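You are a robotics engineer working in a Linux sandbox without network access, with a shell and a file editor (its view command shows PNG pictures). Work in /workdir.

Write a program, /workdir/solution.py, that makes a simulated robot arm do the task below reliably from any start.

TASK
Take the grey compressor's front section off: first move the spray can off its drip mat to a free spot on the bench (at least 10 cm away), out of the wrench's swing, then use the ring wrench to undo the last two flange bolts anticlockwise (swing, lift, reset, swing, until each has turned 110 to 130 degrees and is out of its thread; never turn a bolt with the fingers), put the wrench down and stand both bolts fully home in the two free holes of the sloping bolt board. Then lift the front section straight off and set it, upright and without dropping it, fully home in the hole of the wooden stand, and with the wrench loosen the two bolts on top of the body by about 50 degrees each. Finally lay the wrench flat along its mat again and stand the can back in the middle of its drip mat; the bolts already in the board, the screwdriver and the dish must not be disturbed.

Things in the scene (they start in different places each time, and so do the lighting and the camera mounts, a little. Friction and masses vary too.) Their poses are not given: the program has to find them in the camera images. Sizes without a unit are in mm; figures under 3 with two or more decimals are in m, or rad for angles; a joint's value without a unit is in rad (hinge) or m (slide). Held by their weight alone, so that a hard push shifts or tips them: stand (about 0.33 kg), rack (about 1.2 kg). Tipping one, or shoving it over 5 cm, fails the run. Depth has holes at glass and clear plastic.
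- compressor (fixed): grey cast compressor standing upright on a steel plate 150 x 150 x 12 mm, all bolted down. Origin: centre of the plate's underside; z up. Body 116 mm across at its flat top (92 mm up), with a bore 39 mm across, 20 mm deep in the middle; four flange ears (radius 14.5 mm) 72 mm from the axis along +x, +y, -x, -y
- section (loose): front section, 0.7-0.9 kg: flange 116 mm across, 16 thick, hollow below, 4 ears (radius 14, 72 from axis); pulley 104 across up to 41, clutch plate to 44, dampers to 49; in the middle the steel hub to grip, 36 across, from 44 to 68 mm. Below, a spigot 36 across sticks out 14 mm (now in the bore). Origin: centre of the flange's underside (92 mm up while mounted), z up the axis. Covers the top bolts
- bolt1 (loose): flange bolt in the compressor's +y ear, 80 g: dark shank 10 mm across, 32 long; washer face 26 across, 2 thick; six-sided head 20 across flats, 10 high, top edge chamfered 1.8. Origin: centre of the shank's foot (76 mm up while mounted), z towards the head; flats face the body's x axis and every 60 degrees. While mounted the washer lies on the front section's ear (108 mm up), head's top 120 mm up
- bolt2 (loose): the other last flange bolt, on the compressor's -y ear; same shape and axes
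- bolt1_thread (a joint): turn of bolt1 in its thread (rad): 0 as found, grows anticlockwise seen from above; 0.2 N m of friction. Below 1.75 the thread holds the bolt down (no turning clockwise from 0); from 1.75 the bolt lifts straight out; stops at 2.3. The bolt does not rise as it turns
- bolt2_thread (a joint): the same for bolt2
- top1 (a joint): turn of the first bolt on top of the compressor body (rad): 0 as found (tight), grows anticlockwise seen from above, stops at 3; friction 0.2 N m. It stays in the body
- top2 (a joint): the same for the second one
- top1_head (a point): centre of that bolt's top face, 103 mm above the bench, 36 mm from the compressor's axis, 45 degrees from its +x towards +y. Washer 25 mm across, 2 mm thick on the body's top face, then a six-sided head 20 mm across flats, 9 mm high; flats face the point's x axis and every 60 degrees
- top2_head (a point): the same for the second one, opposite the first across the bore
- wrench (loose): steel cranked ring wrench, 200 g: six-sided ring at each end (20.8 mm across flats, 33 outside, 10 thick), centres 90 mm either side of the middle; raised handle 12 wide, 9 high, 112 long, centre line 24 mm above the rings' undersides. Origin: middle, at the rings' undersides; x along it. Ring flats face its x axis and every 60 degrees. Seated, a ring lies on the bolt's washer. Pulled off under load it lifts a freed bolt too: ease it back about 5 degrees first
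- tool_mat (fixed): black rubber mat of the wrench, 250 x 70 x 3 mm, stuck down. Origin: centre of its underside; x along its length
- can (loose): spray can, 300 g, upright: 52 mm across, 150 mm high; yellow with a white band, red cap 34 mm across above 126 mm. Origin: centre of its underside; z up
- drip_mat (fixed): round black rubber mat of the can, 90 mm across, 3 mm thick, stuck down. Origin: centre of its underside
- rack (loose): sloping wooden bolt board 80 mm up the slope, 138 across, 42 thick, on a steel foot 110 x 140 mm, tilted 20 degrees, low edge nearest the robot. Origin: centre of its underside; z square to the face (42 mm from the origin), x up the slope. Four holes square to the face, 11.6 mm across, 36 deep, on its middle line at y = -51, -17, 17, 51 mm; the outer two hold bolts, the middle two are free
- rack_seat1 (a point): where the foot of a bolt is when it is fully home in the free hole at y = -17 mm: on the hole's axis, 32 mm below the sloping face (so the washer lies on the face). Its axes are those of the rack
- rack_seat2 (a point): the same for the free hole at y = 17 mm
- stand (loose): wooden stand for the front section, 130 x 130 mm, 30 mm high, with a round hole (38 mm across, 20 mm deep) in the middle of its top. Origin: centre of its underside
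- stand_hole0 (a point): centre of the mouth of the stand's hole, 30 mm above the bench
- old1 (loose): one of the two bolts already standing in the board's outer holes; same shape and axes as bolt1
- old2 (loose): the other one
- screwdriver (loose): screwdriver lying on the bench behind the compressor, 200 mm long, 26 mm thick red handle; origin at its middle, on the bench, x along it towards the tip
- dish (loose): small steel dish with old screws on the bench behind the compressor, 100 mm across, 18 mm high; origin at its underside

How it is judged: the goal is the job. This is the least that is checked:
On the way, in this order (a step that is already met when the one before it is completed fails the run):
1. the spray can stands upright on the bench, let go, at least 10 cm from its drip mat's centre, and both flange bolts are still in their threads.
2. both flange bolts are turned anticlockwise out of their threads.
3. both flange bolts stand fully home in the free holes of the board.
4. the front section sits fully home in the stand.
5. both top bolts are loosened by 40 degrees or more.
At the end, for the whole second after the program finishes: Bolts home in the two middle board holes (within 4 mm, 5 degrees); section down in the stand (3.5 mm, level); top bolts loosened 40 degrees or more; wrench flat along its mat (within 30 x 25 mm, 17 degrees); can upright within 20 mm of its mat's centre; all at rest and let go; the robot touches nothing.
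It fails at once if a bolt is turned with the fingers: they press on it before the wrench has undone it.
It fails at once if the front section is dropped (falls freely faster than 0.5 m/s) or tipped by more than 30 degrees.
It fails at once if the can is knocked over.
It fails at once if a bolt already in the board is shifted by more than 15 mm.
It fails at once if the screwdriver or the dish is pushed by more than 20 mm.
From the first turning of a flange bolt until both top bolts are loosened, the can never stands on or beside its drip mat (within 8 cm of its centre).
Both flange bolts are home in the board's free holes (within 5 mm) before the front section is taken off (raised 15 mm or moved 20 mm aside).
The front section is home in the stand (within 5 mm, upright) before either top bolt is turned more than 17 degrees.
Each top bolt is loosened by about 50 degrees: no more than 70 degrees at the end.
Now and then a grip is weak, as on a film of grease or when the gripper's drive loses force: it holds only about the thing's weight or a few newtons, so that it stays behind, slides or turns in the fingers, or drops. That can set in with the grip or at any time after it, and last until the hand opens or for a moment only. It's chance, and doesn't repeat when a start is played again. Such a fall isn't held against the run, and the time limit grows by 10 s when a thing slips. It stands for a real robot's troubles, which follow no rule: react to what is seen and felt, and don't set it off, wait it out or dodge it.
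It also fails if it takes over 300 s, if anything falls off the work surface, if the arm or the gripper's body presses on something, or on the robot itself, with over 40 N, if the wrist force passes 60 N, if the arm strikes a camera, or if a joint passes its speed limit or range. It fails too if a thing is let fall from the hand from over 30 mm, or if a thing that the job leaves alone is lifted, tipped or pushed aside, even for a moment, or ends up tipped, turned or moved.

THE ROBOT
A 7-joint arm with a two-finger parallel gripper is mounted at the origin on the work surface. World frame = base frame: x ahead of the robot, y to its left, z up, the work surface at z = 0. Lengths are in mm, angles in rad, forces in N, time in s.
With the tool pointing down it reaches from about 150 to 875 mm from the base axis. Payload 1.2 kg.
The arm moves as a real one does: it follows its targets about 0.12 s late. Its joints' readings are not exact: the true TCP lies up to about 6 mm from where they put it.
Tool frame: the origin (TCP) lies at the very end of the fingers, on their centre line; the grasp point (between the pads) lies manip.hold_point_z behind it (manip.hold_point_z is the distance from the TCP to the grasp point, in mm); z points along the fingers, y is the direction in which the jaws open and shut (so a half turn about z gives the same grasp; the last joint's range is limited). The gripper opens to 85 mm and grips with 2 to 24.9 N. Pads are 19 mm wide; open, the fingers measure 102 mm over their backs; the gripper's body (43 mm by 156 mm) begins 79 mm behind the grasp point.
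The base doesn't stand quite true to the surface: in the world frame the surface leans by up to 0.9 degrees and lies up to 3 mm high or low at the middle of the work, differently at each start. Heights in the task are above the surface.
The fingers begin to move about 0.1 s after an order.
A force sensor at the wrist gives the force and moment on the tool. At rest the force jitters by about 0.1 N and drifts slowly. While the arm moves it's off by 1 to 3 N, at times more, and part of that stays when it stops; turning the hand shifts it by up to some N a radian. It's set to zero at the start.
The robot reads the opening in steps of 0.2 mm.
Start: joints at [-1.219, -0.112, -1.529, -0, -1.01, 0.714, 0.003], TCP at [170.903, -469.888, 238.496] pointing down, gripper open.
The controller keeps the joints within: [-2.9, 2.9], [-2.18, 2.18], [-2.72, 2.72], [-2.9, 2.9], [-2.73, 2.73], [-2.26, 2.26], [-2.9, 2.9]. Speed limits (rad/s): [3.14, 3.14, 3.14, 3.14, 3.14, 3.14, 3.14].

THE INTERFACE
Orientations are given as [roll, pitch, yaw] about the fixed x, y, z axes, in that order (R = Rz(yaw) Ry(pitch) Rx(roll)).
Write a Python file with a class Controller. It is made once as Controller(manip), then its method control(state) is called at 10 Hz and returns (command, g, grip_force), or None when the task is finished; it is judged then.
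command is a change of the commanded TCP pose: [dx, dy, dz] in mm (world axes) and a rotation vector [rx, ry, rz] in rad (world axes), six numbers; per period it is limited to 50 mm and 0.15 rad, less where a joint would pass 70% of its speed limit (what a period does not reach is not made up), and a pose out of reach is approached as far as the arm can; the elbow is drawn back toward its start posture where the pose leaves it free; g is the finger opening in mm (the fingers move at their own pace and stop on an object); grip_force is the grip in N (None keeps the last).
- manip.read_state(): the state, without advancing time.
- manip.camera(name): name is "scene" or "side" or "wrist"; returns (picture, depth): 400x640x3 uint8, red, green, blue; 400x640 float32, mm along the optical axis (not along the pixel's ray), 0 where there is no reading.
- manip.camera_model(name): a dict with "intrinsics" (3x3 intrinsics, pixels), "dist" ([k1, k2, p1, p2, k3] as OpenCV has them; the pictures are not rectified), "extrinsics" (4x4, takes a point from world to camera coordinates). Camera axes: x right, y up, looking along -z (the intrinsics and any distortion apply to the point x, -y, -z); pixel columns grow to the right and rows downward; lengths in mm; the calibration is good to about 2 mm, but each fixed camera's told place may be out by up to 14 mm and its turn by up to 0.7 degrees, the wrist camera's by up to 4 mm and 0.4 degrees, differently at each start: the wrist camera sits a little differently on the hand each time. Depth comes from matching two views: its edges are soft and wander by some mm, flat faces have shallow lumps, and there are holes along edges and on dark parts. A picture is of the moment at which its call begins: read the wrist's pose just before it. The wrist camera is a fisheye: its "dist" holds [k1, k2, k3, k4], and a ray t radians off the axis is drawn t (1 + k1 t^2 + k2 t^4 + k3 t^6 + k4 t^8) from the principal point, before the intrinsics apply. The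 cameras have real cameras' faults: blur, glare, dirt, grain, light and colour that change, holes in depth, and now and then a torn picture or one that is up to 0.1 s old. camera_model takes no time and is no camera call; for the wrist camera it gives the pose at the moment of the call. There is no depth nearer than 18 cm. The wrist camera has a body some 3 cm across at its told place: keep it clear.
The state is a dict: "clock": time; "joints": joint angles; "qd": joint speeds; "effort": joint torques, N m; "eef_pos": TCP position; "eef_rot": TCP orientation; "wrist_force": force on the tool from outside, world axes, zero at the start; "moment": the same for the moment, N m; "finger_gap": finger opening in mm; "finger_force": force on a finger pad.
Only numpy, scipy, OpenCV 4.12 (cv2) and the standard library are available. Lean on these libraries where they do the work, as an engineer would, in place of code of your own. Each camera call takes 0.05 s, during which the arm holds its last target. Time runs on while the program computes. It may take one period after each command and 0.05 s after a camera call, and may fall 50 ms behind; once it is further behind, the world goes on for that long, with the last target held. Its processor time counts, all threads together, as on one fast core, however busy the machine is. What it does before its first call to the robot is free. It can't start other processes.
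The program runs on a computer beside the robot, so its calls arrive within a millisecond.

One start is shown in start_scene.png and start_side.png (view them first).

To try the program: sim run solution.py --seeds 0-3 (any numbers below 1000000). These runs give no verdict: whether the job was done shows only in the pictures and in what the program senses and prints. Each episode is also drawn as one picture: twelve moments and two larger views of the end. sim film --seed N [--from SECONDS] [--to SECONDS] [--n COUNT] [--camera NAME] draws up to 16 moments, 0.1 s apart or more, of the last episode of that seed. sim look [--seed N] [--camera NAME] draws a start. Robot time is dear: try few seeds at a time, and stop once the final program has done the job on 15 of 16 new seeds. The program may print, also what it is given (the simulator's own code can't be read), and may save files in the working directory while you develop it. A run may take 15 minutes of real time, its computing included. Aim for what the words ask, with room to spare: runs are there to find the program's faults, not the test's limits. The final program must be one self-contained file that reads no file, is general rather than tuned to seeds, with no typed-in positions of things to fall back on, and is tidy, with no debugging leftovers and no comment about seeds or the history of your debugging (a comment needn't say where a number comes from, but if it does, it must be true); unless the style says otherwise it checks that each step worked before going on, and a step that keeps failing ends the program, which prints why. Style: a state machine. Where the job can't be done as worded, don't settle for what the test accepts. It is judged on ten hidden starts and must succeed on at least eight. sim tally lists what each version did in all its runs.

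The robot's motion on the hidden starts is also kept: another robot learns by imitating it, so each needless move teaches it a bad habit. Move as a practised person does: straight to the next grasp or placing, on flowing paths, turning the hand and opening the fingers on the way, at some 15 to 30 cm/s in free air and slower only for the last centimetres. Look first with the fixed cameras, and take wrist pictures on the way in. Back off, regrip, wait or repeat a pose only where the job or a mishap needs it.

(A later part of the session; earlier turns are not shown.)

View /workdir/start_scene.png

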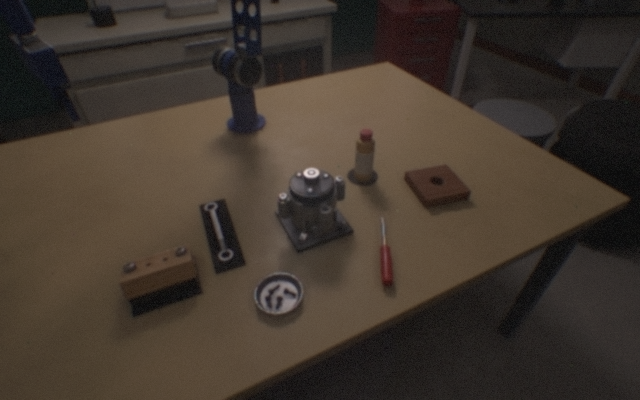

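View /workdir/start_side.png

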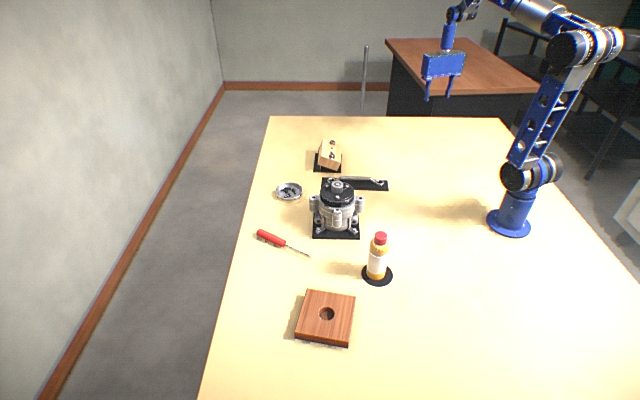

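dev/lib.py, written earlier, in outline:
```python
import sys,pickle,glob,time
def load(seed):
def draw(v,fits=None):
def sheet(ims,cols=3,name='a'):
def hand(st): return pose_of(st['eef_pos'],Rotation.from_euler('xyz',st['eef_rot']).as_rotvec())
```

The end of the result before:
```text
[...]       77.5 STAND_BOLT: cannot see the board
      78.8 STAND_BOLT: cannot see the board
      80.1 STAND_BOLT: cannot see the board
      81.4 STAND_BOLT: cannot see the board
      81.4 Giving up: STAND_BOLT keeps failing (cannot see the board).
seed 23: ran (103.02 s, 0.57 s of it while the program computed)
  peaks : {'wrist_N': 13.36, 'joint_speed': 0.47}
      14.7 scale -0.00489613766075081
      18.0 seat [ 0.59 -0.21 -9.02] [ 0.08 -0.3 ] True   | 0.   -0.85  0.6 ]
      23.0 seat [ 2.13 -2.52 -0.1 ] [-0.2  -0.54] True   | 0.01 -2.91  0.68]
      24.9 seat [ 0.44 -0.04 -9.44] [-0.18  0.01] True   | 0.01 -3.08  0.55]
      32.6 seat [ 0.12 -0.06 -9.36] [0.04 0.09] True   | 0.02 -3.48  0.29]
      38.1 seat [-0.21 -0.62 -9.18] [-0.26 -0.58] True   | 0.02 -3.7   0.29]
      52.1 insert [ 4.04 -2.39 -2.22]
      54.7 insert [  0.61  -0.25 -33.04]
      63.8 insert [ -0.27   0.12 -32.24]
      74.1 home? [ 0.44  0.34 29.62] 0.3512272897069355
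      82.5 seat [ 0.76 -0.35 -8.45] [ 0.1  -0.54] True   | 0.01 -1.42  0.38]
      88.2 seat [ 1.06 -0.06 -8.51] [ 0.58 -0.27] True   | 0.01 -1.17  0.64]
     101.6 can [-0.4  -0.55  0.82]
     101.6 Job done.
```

```bash
cd /workdir; cat > dev/t13.py <<'E'
from lib import *
for k in range(1,len(sys.argv),3):
    V,S,P=load(sys.argv[k]);a,b=map(float,sys.argv[k+1:k+3]);print('seed',sys.argv[k])
    f=lambda v,p=1:' '.join(f'%{p+4}.{p}f'%x for x in v)
    for (s0,T0,_),(st,T,g) in zip(S,S[1:]):
        if a<=st['clock']<=b:
            H=hand(st);R=(H@DOWN)[:3,:3].T
            print('%.2f'%st['clock'],'dT',f(R@(T-T0)[:3,3]),'|e',f(R@(H-T)[:3,3]),'|dq',f(1e3*(np.array(st['joints'])-s0['joints'])),'|F',f(R@st['wrist_force']))
            q=st['joints']
    print(np.array(q))
E
python3 dev/t13.py 19 59 62.6 21 51.8 53.7 22 61 62.9 17 58 59.8 23 21.3 23.1 
```

```text
seed 19
59.30 dT   0.7   0.0  -0.9 |e  -3.1   1.0   0.4 |dq   3.9   6.9   2.6   8.7   2.8  -3.4 -10.2 |F  -0.5  -0.2  -1.0
59.40 dT   2.4   0.1  -3.0 |e  -4.2   1.1   2.3 |dq  -0.9   3.2   1.2   0.7   1.5  -0.9  -1.1 |F  -0.3  -0.3  -0.6
59.50 dT   3.3   0.2  -6.1 |e  -5.4   1.3   5.4 |dq  -1.1   7.7   2.5   1.0   3.4  -1.6  -2.8 |F  -0.7  -0.5  -0.5
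59.60 dT   2.6   0.1  -7.6 |e  -4.2   1.0   7.5 |dq  -2.2  12.4   2.3   1.1   6.2  -3.8  -3.7 |F   0.1  -0.5  -0.7
59.70 dT   0.9   0.1  -6.6 |e  -2.3   0.3   6.9 |dq  -0.9  13.5   0.7   1.4   6.6  -5.0  -3.2 |F  -0.1   0.3  -0.9
59.80 dT   0.0   0.0  -3.4 |e  -0.4  -0.0   4.5 |dq   0.0  10.5  -0.0   1.1   5.2  -4.9  -1.7 |F  -0.3  -0.2  -1.0
59.95 dT   0.7  -0.1  -2.2 |e   0.6   0.3   3.0 |dq   0.0   6.8   0.1   0.8   4.2  -4.3  -0.9 |F  -0.6  -0.3  -0.7
60.05 dT   0.7  -0.1  -2.2 |e   0.6   0.4   3.3 |dq  -0.0   3.4  -0.0   0.4   1.9  -1.9  -0.9 |F  -0.6  -0.0  -0.4
60.15 dT   0.7  -0.1  -2.2 |e   0.4   0.4   3.2 |dq   0.3   4.0  -0.0   0.5   1.9  -1.8  -1.1 |F  -0.4  -0.2  -0.6
60.25 dT  -0.0  -0.0  -2.2 |e   0.7   0.4   3.1 |dq   0.6   4.0  -0.0   0.4   1.8  -1.9  -0.9 |F  -0.1  -0.2  -0.9
60.35 dT  -0.0  -0.0  -2.2 |e   0.8   0.8   3.3 |dq   1.2   3.4   0.0   0.4   1.8  -2.2  -0.4 |F  -0.3  -0.3  -0.6
60.45 dT  -0.0  -0.0  -2.2 |e   0.9   1.3   3.5 |dq   1.3   3.2   0.0   0.3   1.7  -2.2  -0.2 |F  -0.5  -0.2  -0.8
60.55 dT  -0.0  -0.0  -2.2 |e   1.0   1.6   3.7 |dq   1.2   3.1  -0.5   0.3   2.0  -2.3  -0.2 |F  -0.2   0.0  -0.6
60.65 dT  -0.0  -0.0  -2.2 |e   1.1   1.5   4.8 |dq  -0.2   1.8  -0.1   0.8   1.1  -0.3  -0.1 |F  -1.9  -0.1   6.8
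60.75 dT  -0.0  -0.0  -4.5 |e   2.4   2.1   8.9 |dq  -2.6   1.7   0.3   4.1   1.7  -1.4  -0.4 |F  -2.6   0.0  11.5
60.85 dT   0.1   0.1   8.9 |e   4.4   4.6  -1.0 |dq   0.2   2.0  -0.1   2.4   5.0  -5.7  -0.1 |F  -0.8   1.5   6.7
61.00 dT   0.0   0.0   1.0 |e   2.8   0.8  -1.7 |dq   0.3  -1.5  -0.5  -6.2  -5.9   4.3   0.0 |F   0.0   0.2   0.6
61.10 dT  -0.0  -0.0   3.0 |e   1.5  -1.5  -4.5 |dq  -0.9  -1.3  -1.1  -0.8  -3.7   2.7   0.0 |F   0.3  -0.3  -1.2
61.20 dT  -0.0  -0.0   4.0 |e  -0.3  -1.8  -6.7 |dq   0.9  -4.0  -0.5  -0.5  -3.1   2.8   0.4 |F  -0.2   0.1  -0.8
61.30 dT  -0.0  -0.0   3.0 |e  -2.9  -0.6  -6.6 |dq   2.6  -6.2   0.0  -0.5  -3.2   3.3   0.3 |F  -0.3  -0.3  -0.6
61.40 dT  -0.0  -0.0   1.0 |e  -3.7  -0.7  -4.7 |dq  -0.5  -5.0   0.0  -0.4  -2.8   2.6   0.2 |F   0.1  -0.7  -0.9
61.55 dT   0.0   0.0  -2.2 |e  -2.7  -1.3  -0.7 |dq  -2.5  -2.6   0.0  -0.2  -1.1   1.1   0.2 |F  -0.4  -0.2  -1.0
61.65 dT   0.0   0.0  -2.2 |e  -2.2  -1.2   1.8 |dq  -0.5  -0.0   0.4  -0.0   0.0  -0.5  -0.0 |F  -0.5  -0.2  -0.9
61.75 dT  -0.0   0.0  -2.2 |e  -0.8  -0.1   3.7 |dq   0.0   1.3   0.8   0.0   2.2  -2.6   0.0 |F  -0.4  -0.2  -0.6
61.85 dT  -0.0  -0.0  -2.2 |e   0.1  -0.1   4.0 |dq   0.0   3.5   0.1   0.0   1.8  -2.1  -0.0 |F  -0.3  -0.1  -0.9
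61.95 dT  -0.0  -0.0  -2.2 |e   1.0  -0.2   3.9 |dq   0.1   4.2   0.0  -0.0   2.2  -2.4  -0.0 |F  -0.3  -0.2  -0.8
62.05 dT  -0.0  -0.0  -2.2 |e   1.2  -0.1   3.7 |dq   0.8   4.0  -0.0   0.6   1.9  -2.2   0.0 |F  -0.6  -0.2  -0.9
62.15 dT  -0.0  -0.0  -2.2 |e   1.3   0.4   3.6 |dq   1.3   3.8   0.0   0.5   2.0  -2.2  -0.1 |F  -0.1  -0.4  -0.7
62.25 dT  -0.0  -0.0  -2.2 |e   1.6   0.6   4.6 |dq   0.3   2.4   0.4   0.5   1.5  -0.6  -0.2 |F  -1.1  -0.5   5.8
62.35 dT  -0.0  -0.0  -4.5 |e   2.7   0.9   8.6 |dq  -2.9   1.8   0.4   4.2   1.2  -0.6   4.5 |F  -2.7  -0.3  11.5
62.45 dT   0.0   0.1   8.6 |e   4.0   3.5  -1.0 |dq   0.9   2.0   0.1   2.5   4.4  -5.2  -3.6 |F  -0.7   1.4   5.6
62.60 dT   0.1   0.0   1.1 |e   3.0   1.3  -1.6 |dq   1.2  -1.6  -0.2  -5.6  -3.5   2.5  -1.4 |F  -0.1   0.1   1.2
[-0.77  0.15 -1.63  0.29 -0.72  0.39  0.74]
seed 21
51.92 dT   0.8  -0.0  -0.8 |e   0.0   0.5   1.9 |dq   2.8   4.2  -2.7  -6.3   2.1  -3.1   6.5 |F  -0.2  -0.1  -0.5
52.02 dT   2.9  -0.0  -2.8 |e  -2.6   0.9   2.5 |dq  -0.1   4.2   0.1  -0.4   1.6  -0.3   1.8 |F  -0.0   0.1  -0.2
52.12 dT   5.8  -0.1  -5.6 |e  -7.6   2.3   3.0 |dq   0.0  10.9   1.8  -0.0   2.5   0.3   5.2 |F  -0.5   0.1  -0.5
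52.23 dT   6.2  -0.1  -7.9 |e  -9.2   0.9   5.3 |dq   0.6  18.7   9.3  -0.5   7.3   0.6   8.8 |F  -0.5   0.1  -0.7
52.33 dT   4.2  -0.0  -8.4 |e  -7.3  -0.1   7.1 |dq   1.8  22.0  10.7  -0.4   8.6   0.1   9.6 |F   0.3  -0.1  -0.5
52.42 dT   1.3  -0.0  -6.8 |e  -3.6   0.6   6.6 |dq   2.6  19.3   6.2  -0.4   7.6  -1.6   7.0 |F  -0.2   0.4  -1.1
52.52 dT   0.0  -0.0  -3.8 |e  -0.8   1.1   4.2 |dq   0.3  12.5   1.3  -0.5   5.9  -4.5   3.4 |F  -0.0  -0.2  -0.9
52.67 dT  -0.1  -0.0  -2.2 |e   0.6   0.5   2.4 |dq  -1.2   7.0   0.0  -0.6   4.1  -4.5   1.2 |F  -0.5   0.1  -0.5
52.77 dT  -0.1  -0.0  -2.2 |e   1.6   0.4   3.3 |dq  -0.0   2.3  -0.0   0.0   1.6  -2.3   0.1 |F   0.1   0.4  -0.2
52.88 dT  -0.1  -0.0  -2.2 |e   1.8  -0.5   3.9 |dq  -1.6   2.5   0.0  -0.4   1.7  -2.4  -0.0 |F  -0.0   0.3  -0.3
52.98 dT  -0.0   0.0  -2.2 |e   1.9  -1.4   4.4 |dq  -1.7   2.8   0.0  -0.2   1.8  -2.5  -0.0 |F   0.3   0.1  -0.6
53.08 dT  -0.0   0.0  -2.2 |e   1.9  -1.9   4.5 |dq  -1.6   2.8  -0.8  -0.3   2.0  -2.5   0.1 |F  -0.0   0.1  -0.4
53.17 dT  -0.0   0.0  -2.2 |e   1.1  -1.2   3.8 |dq  -1.4   3.0  -2.4  -0.1   1.3  -2.1   0.1 |F   0.1   0.1  -0.6
53.27 dT  -0.0   0.0  -2.2 |e   0.6  -0.7   3.1 |dq  -1.3   3.0  -2.3  -0.2   1.8  -2.4   0.1 |F  -0.4  -0.1  -0.8
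53.38 dT  -0.0   0.0  -2.2 |e   0.8  -0.8   4.4 |dq  -0.3   1.5  -0.1   0.0   1.4  -0.5   0.1 |F  -0.8   1.1   6.9
53.48 dT  -0.0   0.0  -4.5 |e   1.5  -1.8   8.1 |dq  -0.5   1.8   0.3  -1.1   2.1  -1.9  -0.7 |F  -1.5   0.9  10.3
53.58 dT   0.0  -0.1   8.1 |e   2.2  -3.9  -1.1 |dq  -1.4   1.7  -0.1  -2.2   3.2  -3.8  -4.8 |F  -1.1  -0.9   7.1
[ 0.72  0.12 -1.64 -0.28 -0.75  0.42 -0.62]
seed 22
61.10 dT   0.5  -0.6  -1.0 |e   0.5   1.0   1.9 |dq   2.2   5.2  -2.6  -6.1   2.6  -3.3   6.8 |F   0.3   0.0  -0.3
61.20 dT   1.7  -2.2  -3.4 |e  -1.2   2.9   3.0 |dq  -1.4   4.1   0.1  -0.0   2.4  -1.0  -1.2 |F   0.0  -0.1  -0.4
61.30 dT   3.5  -4.6  -6.9 |e  -4.9   7.1   4.4 |dq  -3.5  11.2   1.9   0.7   3.9  -0.5  -4.3 |F  -0.4   0.4  -1.0
61.40 dT   3.9  -5.1  -9.4 |e  -5.3   7.6   7.3 |dq  -5.5  19.8   9.9   2.8  10.1  -2.8  -6.9 |F  -0.4   0.3   0.2
61.50 dT   2.7  -3.6  -9.8 |e  -4.0   5.5   9.1 |dq  -6.5  24.1  12.2   3.0  11.9  -3.8  -7.5 |F  -0.2  -0.5  -0.5
61.60 dT   0.9  -1.3  -7.5 |e  -2.3   2.8   7.7 |dq  -6.0  21.9   8.0   2.2  10.6  -5.0  -5.5 |F   0.3  -0.5  -0.7
61.70 dT   0.0  -0.1  -4.0 |e  -1.8   0.9   4.3 |dq  -5.0  14.6   2.5   0.9   7.3  -5.0  -2.6 |F   0.7  -0.1  -0.6
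61.85 dT   0.0  -0.4  -2.2 |e  -3.3  -0.8   1.2 |dq  -6.1   8.6   0.2   0.1   4.9  -4.4  -0.9 |F  -0.1   0.2  -0.9
61.95 dT   0.0  -0.4  -2.2 |e  -2.1  -0.8   2.0 |dq   0.3   3.2   0.5  -0.0   2.3  -2.1  -0.4 |F   0.3  -0.0  -0.5
62.05 dT   0.0  -0.4  -2.2 |e  -0.4   0.0   2.5 |dq   1.8   3.6   0.3   0.0   2.0  -1.9  -0.4 |F   0.2  -0.0  -0.8
62.15 dT  -0.0   0.0  -2.2 |e   1.3   0.6   2.9 |dq   1.7   3.7   0.0   0.0   1.9  -2.0  -0.3 |F   0.1  -0.2  -0.9
62.25 dT  -0.0   0.0  -2.2 |e   2.8   1.0   3.4 |dq   1.2   3.4   0.0   0.3   2.0  -2.2  -0.0 |F   1.0   0.4  -0.4
62.35 dT  -0.0   0.0  -2.2 |e   2.3   0.3   3.5 |dq  -2.0   3.3  -0.0  -0.3   1.6  -2.1  -0.0 |F   0.0   0.2  -0.5
62.45 dT  -0.0   0.0  -2.2 |e   2.1  -0.6   3.7 |dq  -2.0   3.2   0.0   0.0   2.0  -2.3   0.0 |F   0.0   0.2  -0.4
62.55 dT  -0.0   0.0  -2.2 |e   2.1  -0.9   5.1 |dq  -0.8   1.8   0.5   0.2   1.3  -0.0  -0.8 |F  -0.2   1.5   8.5
62.65 dT  -0.0   0.0  -4.5 |e   2.6  -2.7   8.7 |dq  -1.0   1.8   0.3  -1.4   2.9  -2.6  -0.9 |F  -1.2   0.9  12.1
62.75 dT   0.1  -0.1   8.7 |e   3.1  -5.2  -1.1 |dq  -1.5   1.8  -0.0  -1.9   3.9  -4.4  -0.8 |F  -0.4  -1.2   7.9
62.90 dT   0.0   0.0   1.0 |e   0.8  -2.0  -2.0 |dq   0.2  -1.1  -0.6   1.4  -6.2   4.1   2.5 |F  -0.1  -0.4   0.2
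[ 0.68  0.1  -1.67 -0.24 -0.73  0.38 -0.81]
seed 17
58.15 dT   0.7   0.1  -0.9 |e  -0.8   0.1   1.5 |dq   0.3   5.3  -1.7   7.5   2.4  -2.9  -6.1 |F  -0.4  -0.2  -0.3
58.25 dT   2.4   0.2  -3.0 |e  -5.1   1.5   2.2 |dq   3.9   3.2   0.0   1.7   1.5  -1.0  -1.0 |F  -0.4   0.6  -0.6
58.35 dT   3.3   0.2  -6.1 |e  -6.3   0.1   4.2 |dq  -1.8   7.8   0.0   0.4   3.9  -1.9  -1.4 |F   0.3  -0.3  -0.6
58.45 dT   2.6   0.2  -7.6 |e  -6.4  -1.6   5.1 |dq  -1.6  12.5  -0.0   1.2   5.5  -3.2  -4.2 |F   0.4  -0.4  -1.1
58.55 dT   0.9   0.1  -6.6 |e  -4.0  -1.8   4.8 |dq  -1.1  13.5   1.1   1.3   7.2  -5.4  -3.3 |F   0.2  -0.3  -0.8
58.65 dT   0.0   0.0  -3.4 |e  -1.9  -1.5   2.8 |dq  -0.0  10.2   0.6   1.2   5.5  -5.0  -1.8 |F   0.1  -0.3  -0.9
58.80 dT   0.1  -0.0  -2.2 |e  -0.3  -1.1   1.5 |dq   0.0   6.6   0.3   0.7   3.8  -4.2  -0.8 |F  -0.1  -0.3  -0.4
58.90 dT   0.1  -0.0  -2.2 |e   0.6  -0.5   2.4 |dq   0.0   2.6   0.4   0.3   2.1  -2.3  -0.3 |F  -0.1  -0.1  -0.1
59.00 dT   0.1  -0.0  -2.2 |e   0.8  -0.3   2.8 |dq   0.7   3.0  -0.0   0.3   1.5  -2.0  -0.3 |F  -0.3  -0.4  -0.6
59.10 dT  -0.0  -0.0  -2.2 |e   1.0   0.2   3.1 |dq   1.1   3.2   0.0   0.3   1.9  -2.2  -0.3 |F  -0.0  -0.3  -0.4
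59.20 dT  -0.0  -0.0  -2.2 |e   1.0   0.8   3.4 |dq   1.3   3.1   0.0   0.3   1.8  -2.2  -0.2 |F  -0.0  -0.3  -0.5
59.30 dT  -0.0  -0.0  -2.2 |e   1.1   1.3   3.7 |dq   1.3   3.1  -0.0   0.3   1.8  -2.2  -0.1 |F  -0.2   0.1  -0.5
59.40 dT  -0.0  -0.0  -2.2 |e   1.2   1.8   4.0 |dq   1.2   3.1   0.0   0.2   1.8  -2.2  -0.1 |F  -0.3  -0.1  -0.6
59.50 dT  -0.0  -0.0  -2.2 |e   1.5   2.1   4.9 |dq   0.4   2.3   0.2   0.2   1.6  -1.0  -0.5 |F  -0.9  -0.5   4.8
59.60 dT  -0.0  -0.0  -4.5 |e   2.9   2.0   8.8 |dq  -2.6   1.9   0.3   2.4   1.4  -0.9  -0.6 |F  -2.5  -0.8  10.1
59.70 dT   0.0   0.1   8.9 |e   3.7   4.1  -1.0 |dq   0.0   1.8  -0.2   3.5   3.3  -4.0  -0.0 |F  -1.1   0.8   6.4
[-0.75  0.14 -1.62  0.28 -0.72  0.39  0.76]
seed 23
21.32 dT   1.2  10.9   1.6 |e  -0.1 -12.4   0.4 |dq  16.4 -17.6 -11.1  -0.9  -8.6   0.0 139.3 |F  -0.9  -0.1  -1.3
21.43 dT   1.2  10.9   0.6 |e  -0.4 -12.3   1.5 |dq  17.6 -15.4 -10.4   0.0  -7.0  -0.1 143.9 |F  -0.5   0.6  -1.4
21.52 dT   1.1  10.6  -0.2 |e  -0.4 -12.3   2.5 |dq  18.8 -11.9  -9.0   0.1  -5.1  -1.6 146.2 |F   0.1  -0.2  -1.8
21.62 dT   0.7   9.3  -0.7 |e   0.0 -11.1   3.2 |dq  19.2  -7.9  -7.1   1.2  -3.1  -2.0 146.5 |F  -1.2   0.1  -1.8
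21.73 dT   0.3   7.0  -0.7 |e   0.4  -8.6   3.3 |dq  18.0  -4.3  -4.9   1.0  -1.4  -1.7 124.4 |F  -0.4   0.3  -1.9
21.82 dT   0.1   4.1  -1.6 |e   0.7  -4.4   4.1 |dq  16.1  -1.7  -3.1   0.8  -0.1  -1.7  95.2 |F   0.0   0.5  -2.2
21.93 dT  -0.0   1.7  -2.9 |e   0.3   0.7   5.4 |dq  12.2  -0.1  -3.1   1.8   0.1  -2.4  60.5 |F  -0.4   1.1  -1.6
22.02 dT  -0.0   0.4  -2.7 |e  -0.1   1.6   5.9 |dq   3.3  -0.0  -4.3  -0.5   1.1  -3.3  30.6 |F  -0.6   0.4  -1.6
22.18 dT   0.0  -0.5  -2.2 |e  -0.0   2.4   4.9 |dq   0.5   0.0  -6.5   0.0   3.4  -4.9  13.8 |F  -0.8   0.5  -1.2
22.27 dT   0.0  -0.5  -2.2 |e   0.8   2.2   5.2 |dq  -1.7   0.8  -3.1  -0.0   2.8  -3.3  -6.5 |F  -0.9   0.4   0.5
22.38 dT   0.0  -0.5  -2.2 |e   1.0   1.9   4.7 |dq  -1.8   1.9  -3.6   0.3   2.1  -3.2   3.7 |F   0.1   0.8  -1.1
22.48 dT   0.0   0.0  -2.2 |e  -2.1   0.3   2.7 |dq  -2.9   2.7  -5.5  -0.0   0.0   2.2   1.3 |F  -0.8   0.3  -2.0
22.57 dT   0.0   0.0  -2.2 |e  -0.7  -1.6   2.2 |dq  -4.2   1.8  -3.7  -0.0   2.1  -6.8   0.0 |F  -0.8   0.4  -1.7
22.68 dT  -0.0   0.0  -2.2 |e   0.8  -3.0   2.4 |dq  -2.2   1.3  -2.8  -1.0   2.5  -5.7   1.5 |F  -0.8  -0.5  -0.7
22.77 dT  -0.0  -0.0  -2.2 |e   1.3  -1.9   3.3 |dq   1.1   0.6  -2.2   1.3   1.9  -2.2   3.6 |F  -1.1   0.2   1.2
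22.88 dT  -0.0  -0.0  -2.2 |e   1.3  -1.9   3.8 |dq   0.0   0.7  -2.6   0.0   1.4  -2.3  -0.9 |F  -1.0   0.2   1.8
22.98 dT   0.0   0.0   3.8 |e   1.0  -1.5  -1.7 |dq   1.1   1.0  -2.4  -0.2   0.9  -1.6  -0.5 |F  -0.8  -0.1   1.0
[-0.09 -0.1  -1.73 -0.   -0.95  0.56  0.07]
```

```bash
cd /workdir; awk '$1>59 && $1<76' data/out22.txt | grep -v ' ins '; python3 dev/lib.py tr 22 63 68; python3 dev/lib.py v 22 60 72
```

View /workdir/pics/a.png

```text
      60.9 rack [565.74 356.05  60.49] 0.06936467220262148 [ 16.91 -14.53  61.66]
      60.9    head [ 0.25 -0.03 -7.53]
      61.7    head [ 0.25  0.01 -7.45]
      61.7 drift [1.16 0.09]
      62.8    head [ 0.25 -0.05 -7.38]
      62.8 insert [ 5.66  3.39 -2.23]
      63.3    head [ 0.25  0.02 -7.42]
      63.3 drift [3.07 0.72]
      64.3    head [ 0.25 -0.07 -7.27]
      64.3 insert [ 4.57  2.36 -4.53]
      64.9    head [ 0.25 -0.02 -7.42]
      64.9 drift [3.53 2.54]
      66.0    head [ 0.25 -0.04 -7.31]
      66.0 insert [ 7.67  4.98 -6.39]
      66.6    head [ 0.25 -0.   -7.33]
      67.8    head [ 0.25 -0.03 -7.3 ]
      67.8 insert [ 5.53  0.88 -8.38]
      68.3    head [ 0.25 -0.02 -7.33]
      69.5    head [ 0.25 -0.07 -7.46]
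      69.5 insert [  9.18   3.85 -10.9 ]
      70.2    head [ 0.25 -0.02 -7.33]
      71.5    head [ 0.25 -0.02 -7.33]
      71.5 insert [  9.03   4.19 -14.36]
      72.2    head [ 0.25  0.07 -7.34]
      73.5    head [ 0.25 -0.03 -7.41]
      73.5 insert [  7.8    1.66 -16.77]
      74.2    head [ 0.25  0.08 -7.34]
      75.7    head [ 0.25 -0.03 -7.46]
      75.7 insert [  6.6    2.58 -19.74]
      75.7 STAND_BOLT: the bolt does not go into its hole
63.00 556.1 338.8  94.1 h90.0 |e  -0.5  -1.1  -4.5 |r   0.0   0.1  -0.1 |F   0.5  -0.2  -0.9 |M   0.21  -0.04   0.01 |19.4 24.9
63.10 554.8 337.4  96.2 h89.9 |e  -1.8  -0.6  -6.2 |r   0.1   0.2  -0.1 |F   0.0  -0.1  -0.8 |M   0.22  -0.03   0.01 |19.4 24.9
63.20 553.6 336.4  99.6 h89.9 |e  -2.8  -0.6  -5.7 |r   0.1   0.2  -0.2 |F   0.2  -0.1  -0.6 |M   0.21  -0.02   0.00 |19.4 24.9
63.30 552.4 336.0 102.2 h89.8 |e  -3.3  -0.4  -3.8 |r   0.1   0.2  -0.2 |F   0.3  -0.2  -0.6 |M   0.21  -0.01   0.02 |19.4 24.9
63.45 550.9 337.3 103.5 h90.0 |e  -2.2   1.6   0.1 |r   0.1   0.1  -0.1 |F   0.3  -0.0  -1.1 |M   0.20  -0.03  -0.00 |19.4 24.9
63.55 550.8 339.1 104.1 h90.2 |e  -0.6   2.6   3.0 |r   0.1   0.0   0.1 |F   0.3   0.1  -0.6 |M   0.21  -0.01   0.01 |19.4 24.9
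63.65 551.7 341.9 103.6 h90.4 |e   2.0   3.0   4.3 |r  -0.0  -0.1   0.2 |F  -0.1   0.1  -0.2 |M   0.22  -0.02  -0.01 |19.4 24.9
63.75 553.3 342.9 101.7 h90.4 |e   2.9   2.1   4.2 |r  -0.0  -0.2   0.3 |F   0.2   0.1  -0.7 |M   0.19  -0.01   0.00 |19.4 24.9
63.85 554.8 341.9  99.2 h90.3 |e   1.9   1.5   3.5 |r   0.0  -0.1   0.2 |F   0.4   0.1  -0.6 |M   0.22  -0.01   0.02 |19.4 24.9
63.95 556.4 341.4  97.1 h90.2 |e   1.4   0.7   3.2 |r   0.0  -0.1   0.1 |F   0.3  -0.0  -0.7 |M   0.21  -0.02   0.01 |19.4 24.9
64.05 557.8 341.0  95.2 h90.2 |e   1.0   0.0   3.1 |r  -0.0  -0.1   0.0 |F  -0.1   0.2  -0.4 |M   0.20  -0.01   0.00 |19.4 24.9
64.15 558.6 340.9  94.1 h90.2 |e   0.9  -0.3   4.1 |r  -0.0  -0.1   0.0 |F  -0.4   1.1   6.6 |M   0.39   0.14  -0.00 |19.4 24.9
64.25 559.9 341.2  93.7 h90.5 |e   1.2  -1.5   7.8 |r  -0.1  -0.1   0.3 |F  -1.2   1.1  10.8 |M   0.44   0.26   0.01 |19.4 24.9
64.35 562.9 342.2  93.6 h90.3 |e   2.2  -4.2  -1.2 |r  -0.5  -0.3   0.1 |F  -0.6  -0.9   6.0 |M   0.04   0.10  -0.01 |19.4 24.9
64.50 561.3 341.3  93.6 h90.2 |e   1.2  -2.7  -1.8 |r  -0.3  -0.2  -0.0 |F   0.9  -0.7   1.6 |M   0.14  -0.11  -0.01 |19.4 24.9
64.60 560.5 339.4  93.6 h90.0 |e  -1.0  -1.9  -5.1 |r  -0.1   0.0  -0.1 |F   1.1  -0.8  -0.8 |M   0.15  -0.07   0.01 |19.4 24.9
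64.70 558.3 336.1  95.0 h89.8 |e  -4.7  -0.5  -7.9 |r   0.2   0.3  -0.3 |F   0.0  -0.0  -0.6 |M   0.22  -0.02   0.01 |19.4 24.9
64.80 556.2 336.5  98.6 h89.8 |e  -4.6   0.2  -7.4 |r   0.2   0.3  -0.2 |F   0.2   0.2  -0.6 |M   0.25  -0.01   0.00 |19.4 24.9
64.90 554.0 339.2 102.6 h90.0 |e  -2.0   1.0  -4.1 |r   0.2   0.2  -0.0 |F   0.1  -0.0  -0.7 |M   0.22  -0.01   0.01 |19.4 24.9
65.05 552.1 343.8 105.7 h90.4 |e   1.7   3.0   1.7 |r   0.0  -0.1   0.2 |F   1.2   0.8  -0.7 |M   0.25  -0.11  -0.01 |19.4 24.9
65.15 553.8 343.6 106.7 h90.3 |e   0.6   2.2   4.2 |r  -0.0  -0.1   0.1 |F   0.2  -0.2  -0.6 |M   0.21  -0.03   0.01 |19.4 24.9
65.25 556.0 344.1 105.5 h90.2 |e   0.3   1.8   4.6 |r  -0.1  -0.1   0.1 |F  -0.1  -0.2  -0.3 |M   0.20  -0.01   0.00 |19.4 24.9
65.35 557.8 344.7 103.2 h90.2 |e   0.8   0.9   4.0 |r  -0.0  -0.1   0.0 |F   0.1  -0.2  -0.3 |M   0.19  -0.02  -0.01 |19.4 24.9
65.45 559.0 344.5 100.6 h90.2 |e   0.6   0.6   3.3 |r   0.0  -0.0   0.0 |F   0.1  -0.1  -0.7 |M   0.21  -0.02  -0.00 |19.4 24.9
65.55 560.4 344.4  98.5 h90.1 |e   0.5  -0.0   3.1 |r  -0.0  -0.0  -0.0 |F   0.2  -0.4  -0.8 |M   0.21  -0.02   0.00 |19.4 24.9
65.65 561.6 344.3  96.7 h90.1 |e   0.5  -0.5   3.2 |r  -0.0  -0.0  -0.0 |F   0.4  -0.0  -0.7 |M   0.21  -0.02   0.01 |19.4 24.9
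65.75 562.8 344.5  95.0 h90.1 |e   0.6  -1.1   3.4 |r  -0.1  -0.1  -0.0 |F   0.0  -0.2  -0.7 |M   0.21  -0.02  -0.00 |19.4 24.9
65.85 563.1 345.0  94.4 h90.2 |e   1.2  -1.2   7.2 |r  -0.1  -0.0   0.1 |F  -1.4   0.8  10.8 |M   0.38   0.36   0.00 |19.4 24.9
65.95 566.2 346.1  94.1 h90.3 |e   2.3  -4.1  10.3 |r  -0.4  -0.2   0.1 |F  -1.7   0.0  13.9 |M   0.17   0.43   0.00 |19.4 24.9
66.05 569.5 347.2  94.0 h90.3 |e   3.4  -7.1  -1.3 |r  -0.8  -0.5  -0.0 |F  -0.5  -1.8   9.0 |M  -0.17   0.15   0.01 |19.4 25.0
66.20 565.2 344.4  93.0 h90.1 |e   0.8  -2.7  -2.1 |r  -0.2  -0.1  -0.1 |F  -0.0   0.0  -0.6 |M   0.20  -0.01   0.00 |19.4 24.9
66.30 563.0 344.0  93.3 h90.1 |e   1.1  -0.8  -5.0 |r   0.0   0.0  -0.0 |F   0.4   0.4  -0.9 |M   0.24  -0.03   0.01 |19.4 24.9
66.40 561.4 342.9  96.6 h90.1 |e   0.8  -0.3  -6.8 |r   0.0   0.1  -0.0 |F   0.3  -0.1  -0.8 |M   0.22  -0.02   0.00 |19.4 24.9
66.50 559.7 342.1 101.5 h90.1 |e   0.6  -0.4  -5.6 |r   0.0   0.0  -0.0 |F   0.0  -0.2  -0.8 |M   0.21  -0.02  -0.01 |19.4 24.9
66.60 558.1 341.5 105.5 h90.1 |e   0.3  -0.3  -2.7 |r  -0.0   0.0  -0.0 |F   0.2  -0.1  -0.6 |M   0.22  -0.03   0.00 |19.4 24.9
66.75 557.3 341.5 107.5 h90.1 |e   0.2  -0.2   1.7 |r  -0.0  -0.0   0.0 |F   0.3  -0.2  -0.6 |M   0.19  -0.02   0.01 |19.4 24.9
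66.85 557.2 341.4 107.2 h90.1 |e   0.2   0.1   3.7 |r  -0.0  -0.0   0.0 |F   0.3  -0.1  -0.8 |M   0.22  -0.03   0.00 |19.4 24.9
66.95 558.0 342.2 106.5 h90.2 |e   1.0  -0.4   4.9 |r  -0.1  -0.1   0.0 |F   0.4  -0.1  -0.5 |M   0.20  -0.04   0.01 |19.4 24.9
67.05 558.6 342.2 104.0 h90.2 |e   1.0  -0.1   4.5 |r  -0.1  -0.1   0.0 |F   0.2  -0.1  -0.5 |M   0.21  -0.02   0.00 |19.4 24.9
67.15 559.3 342.0 101.1 h90.2 |e   0.8   0.1   3.7 |r  -0.0  -0.1   0.0 |F   0.3  -0.2  -0.5 |M   0.21  -0.02  -0.01 |19.4 24.9
67.25 560.1 341.8  98.4 h90.2 |e   0.6   0.3   3.1 |r   0.0  -0.1   0.0 |F   0.1  -0.1  -0.3 |M   0.19  -0.02   0.01 |19.4 24.9
67.35 561.1 341.6  96.0 h90.2 |e   0.3   0.2   2.7 |r   0.0  -0.0   0.0 |F   0.2  -0.2  -0.7 |M   0.20  -0.02   0.01 |19.4 24.9
67.45 562.0 341.4  93.7 h90.1 |e   0.1   0.1   2.5 |r   0.0  -0.0   0.0 |F   0.0  -0.3  -0.4 |M   0.21  -0.01   0.01 |19.4 24.9
67.55 562.9 341.5  91.8 h90.1 |e   0.2  -0.1   4.9 |r   0.0  -0.0  -0.0 |F  -0.1   0.9   5.5 |M   0.44   0.06   0.02 |19.4 24.9
67.65 564.9 342.4  91.6 h90.4 |e   1.1  -2.0   8.5 |r  -0.2  -0.1   0.2 |F  -1.2   0.0  14.2 |M   0.28   0.36   0.01 |19.4 24.9
67.75 568.3 343.2  91.5 h90.6 |e   1.9  -5.1  -1.3 |r  -0.6  -0.3   0.4 |F  -0.5  -2.1   9.9 |M  -0.14   0.17   0.02 |19.4 24.9
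67.90 565.6 342.0  90.7 h90.5 |e   0.6  -2.1  -2.6 |r  -0.3  -0.1   0.3 |F   0.5  -0.3   2.7 |M   0.09  -0.07  -0.00 |19.4 24.9
68.00 562.8 340.0  89.8 h90.2 |e  -1.9   1.0  -6.9 |r   0.2   0.2   0.2 |F   0.3   0.1  -0.8 |M   0.23  -0.01   0.01 |19.4 24.9
```

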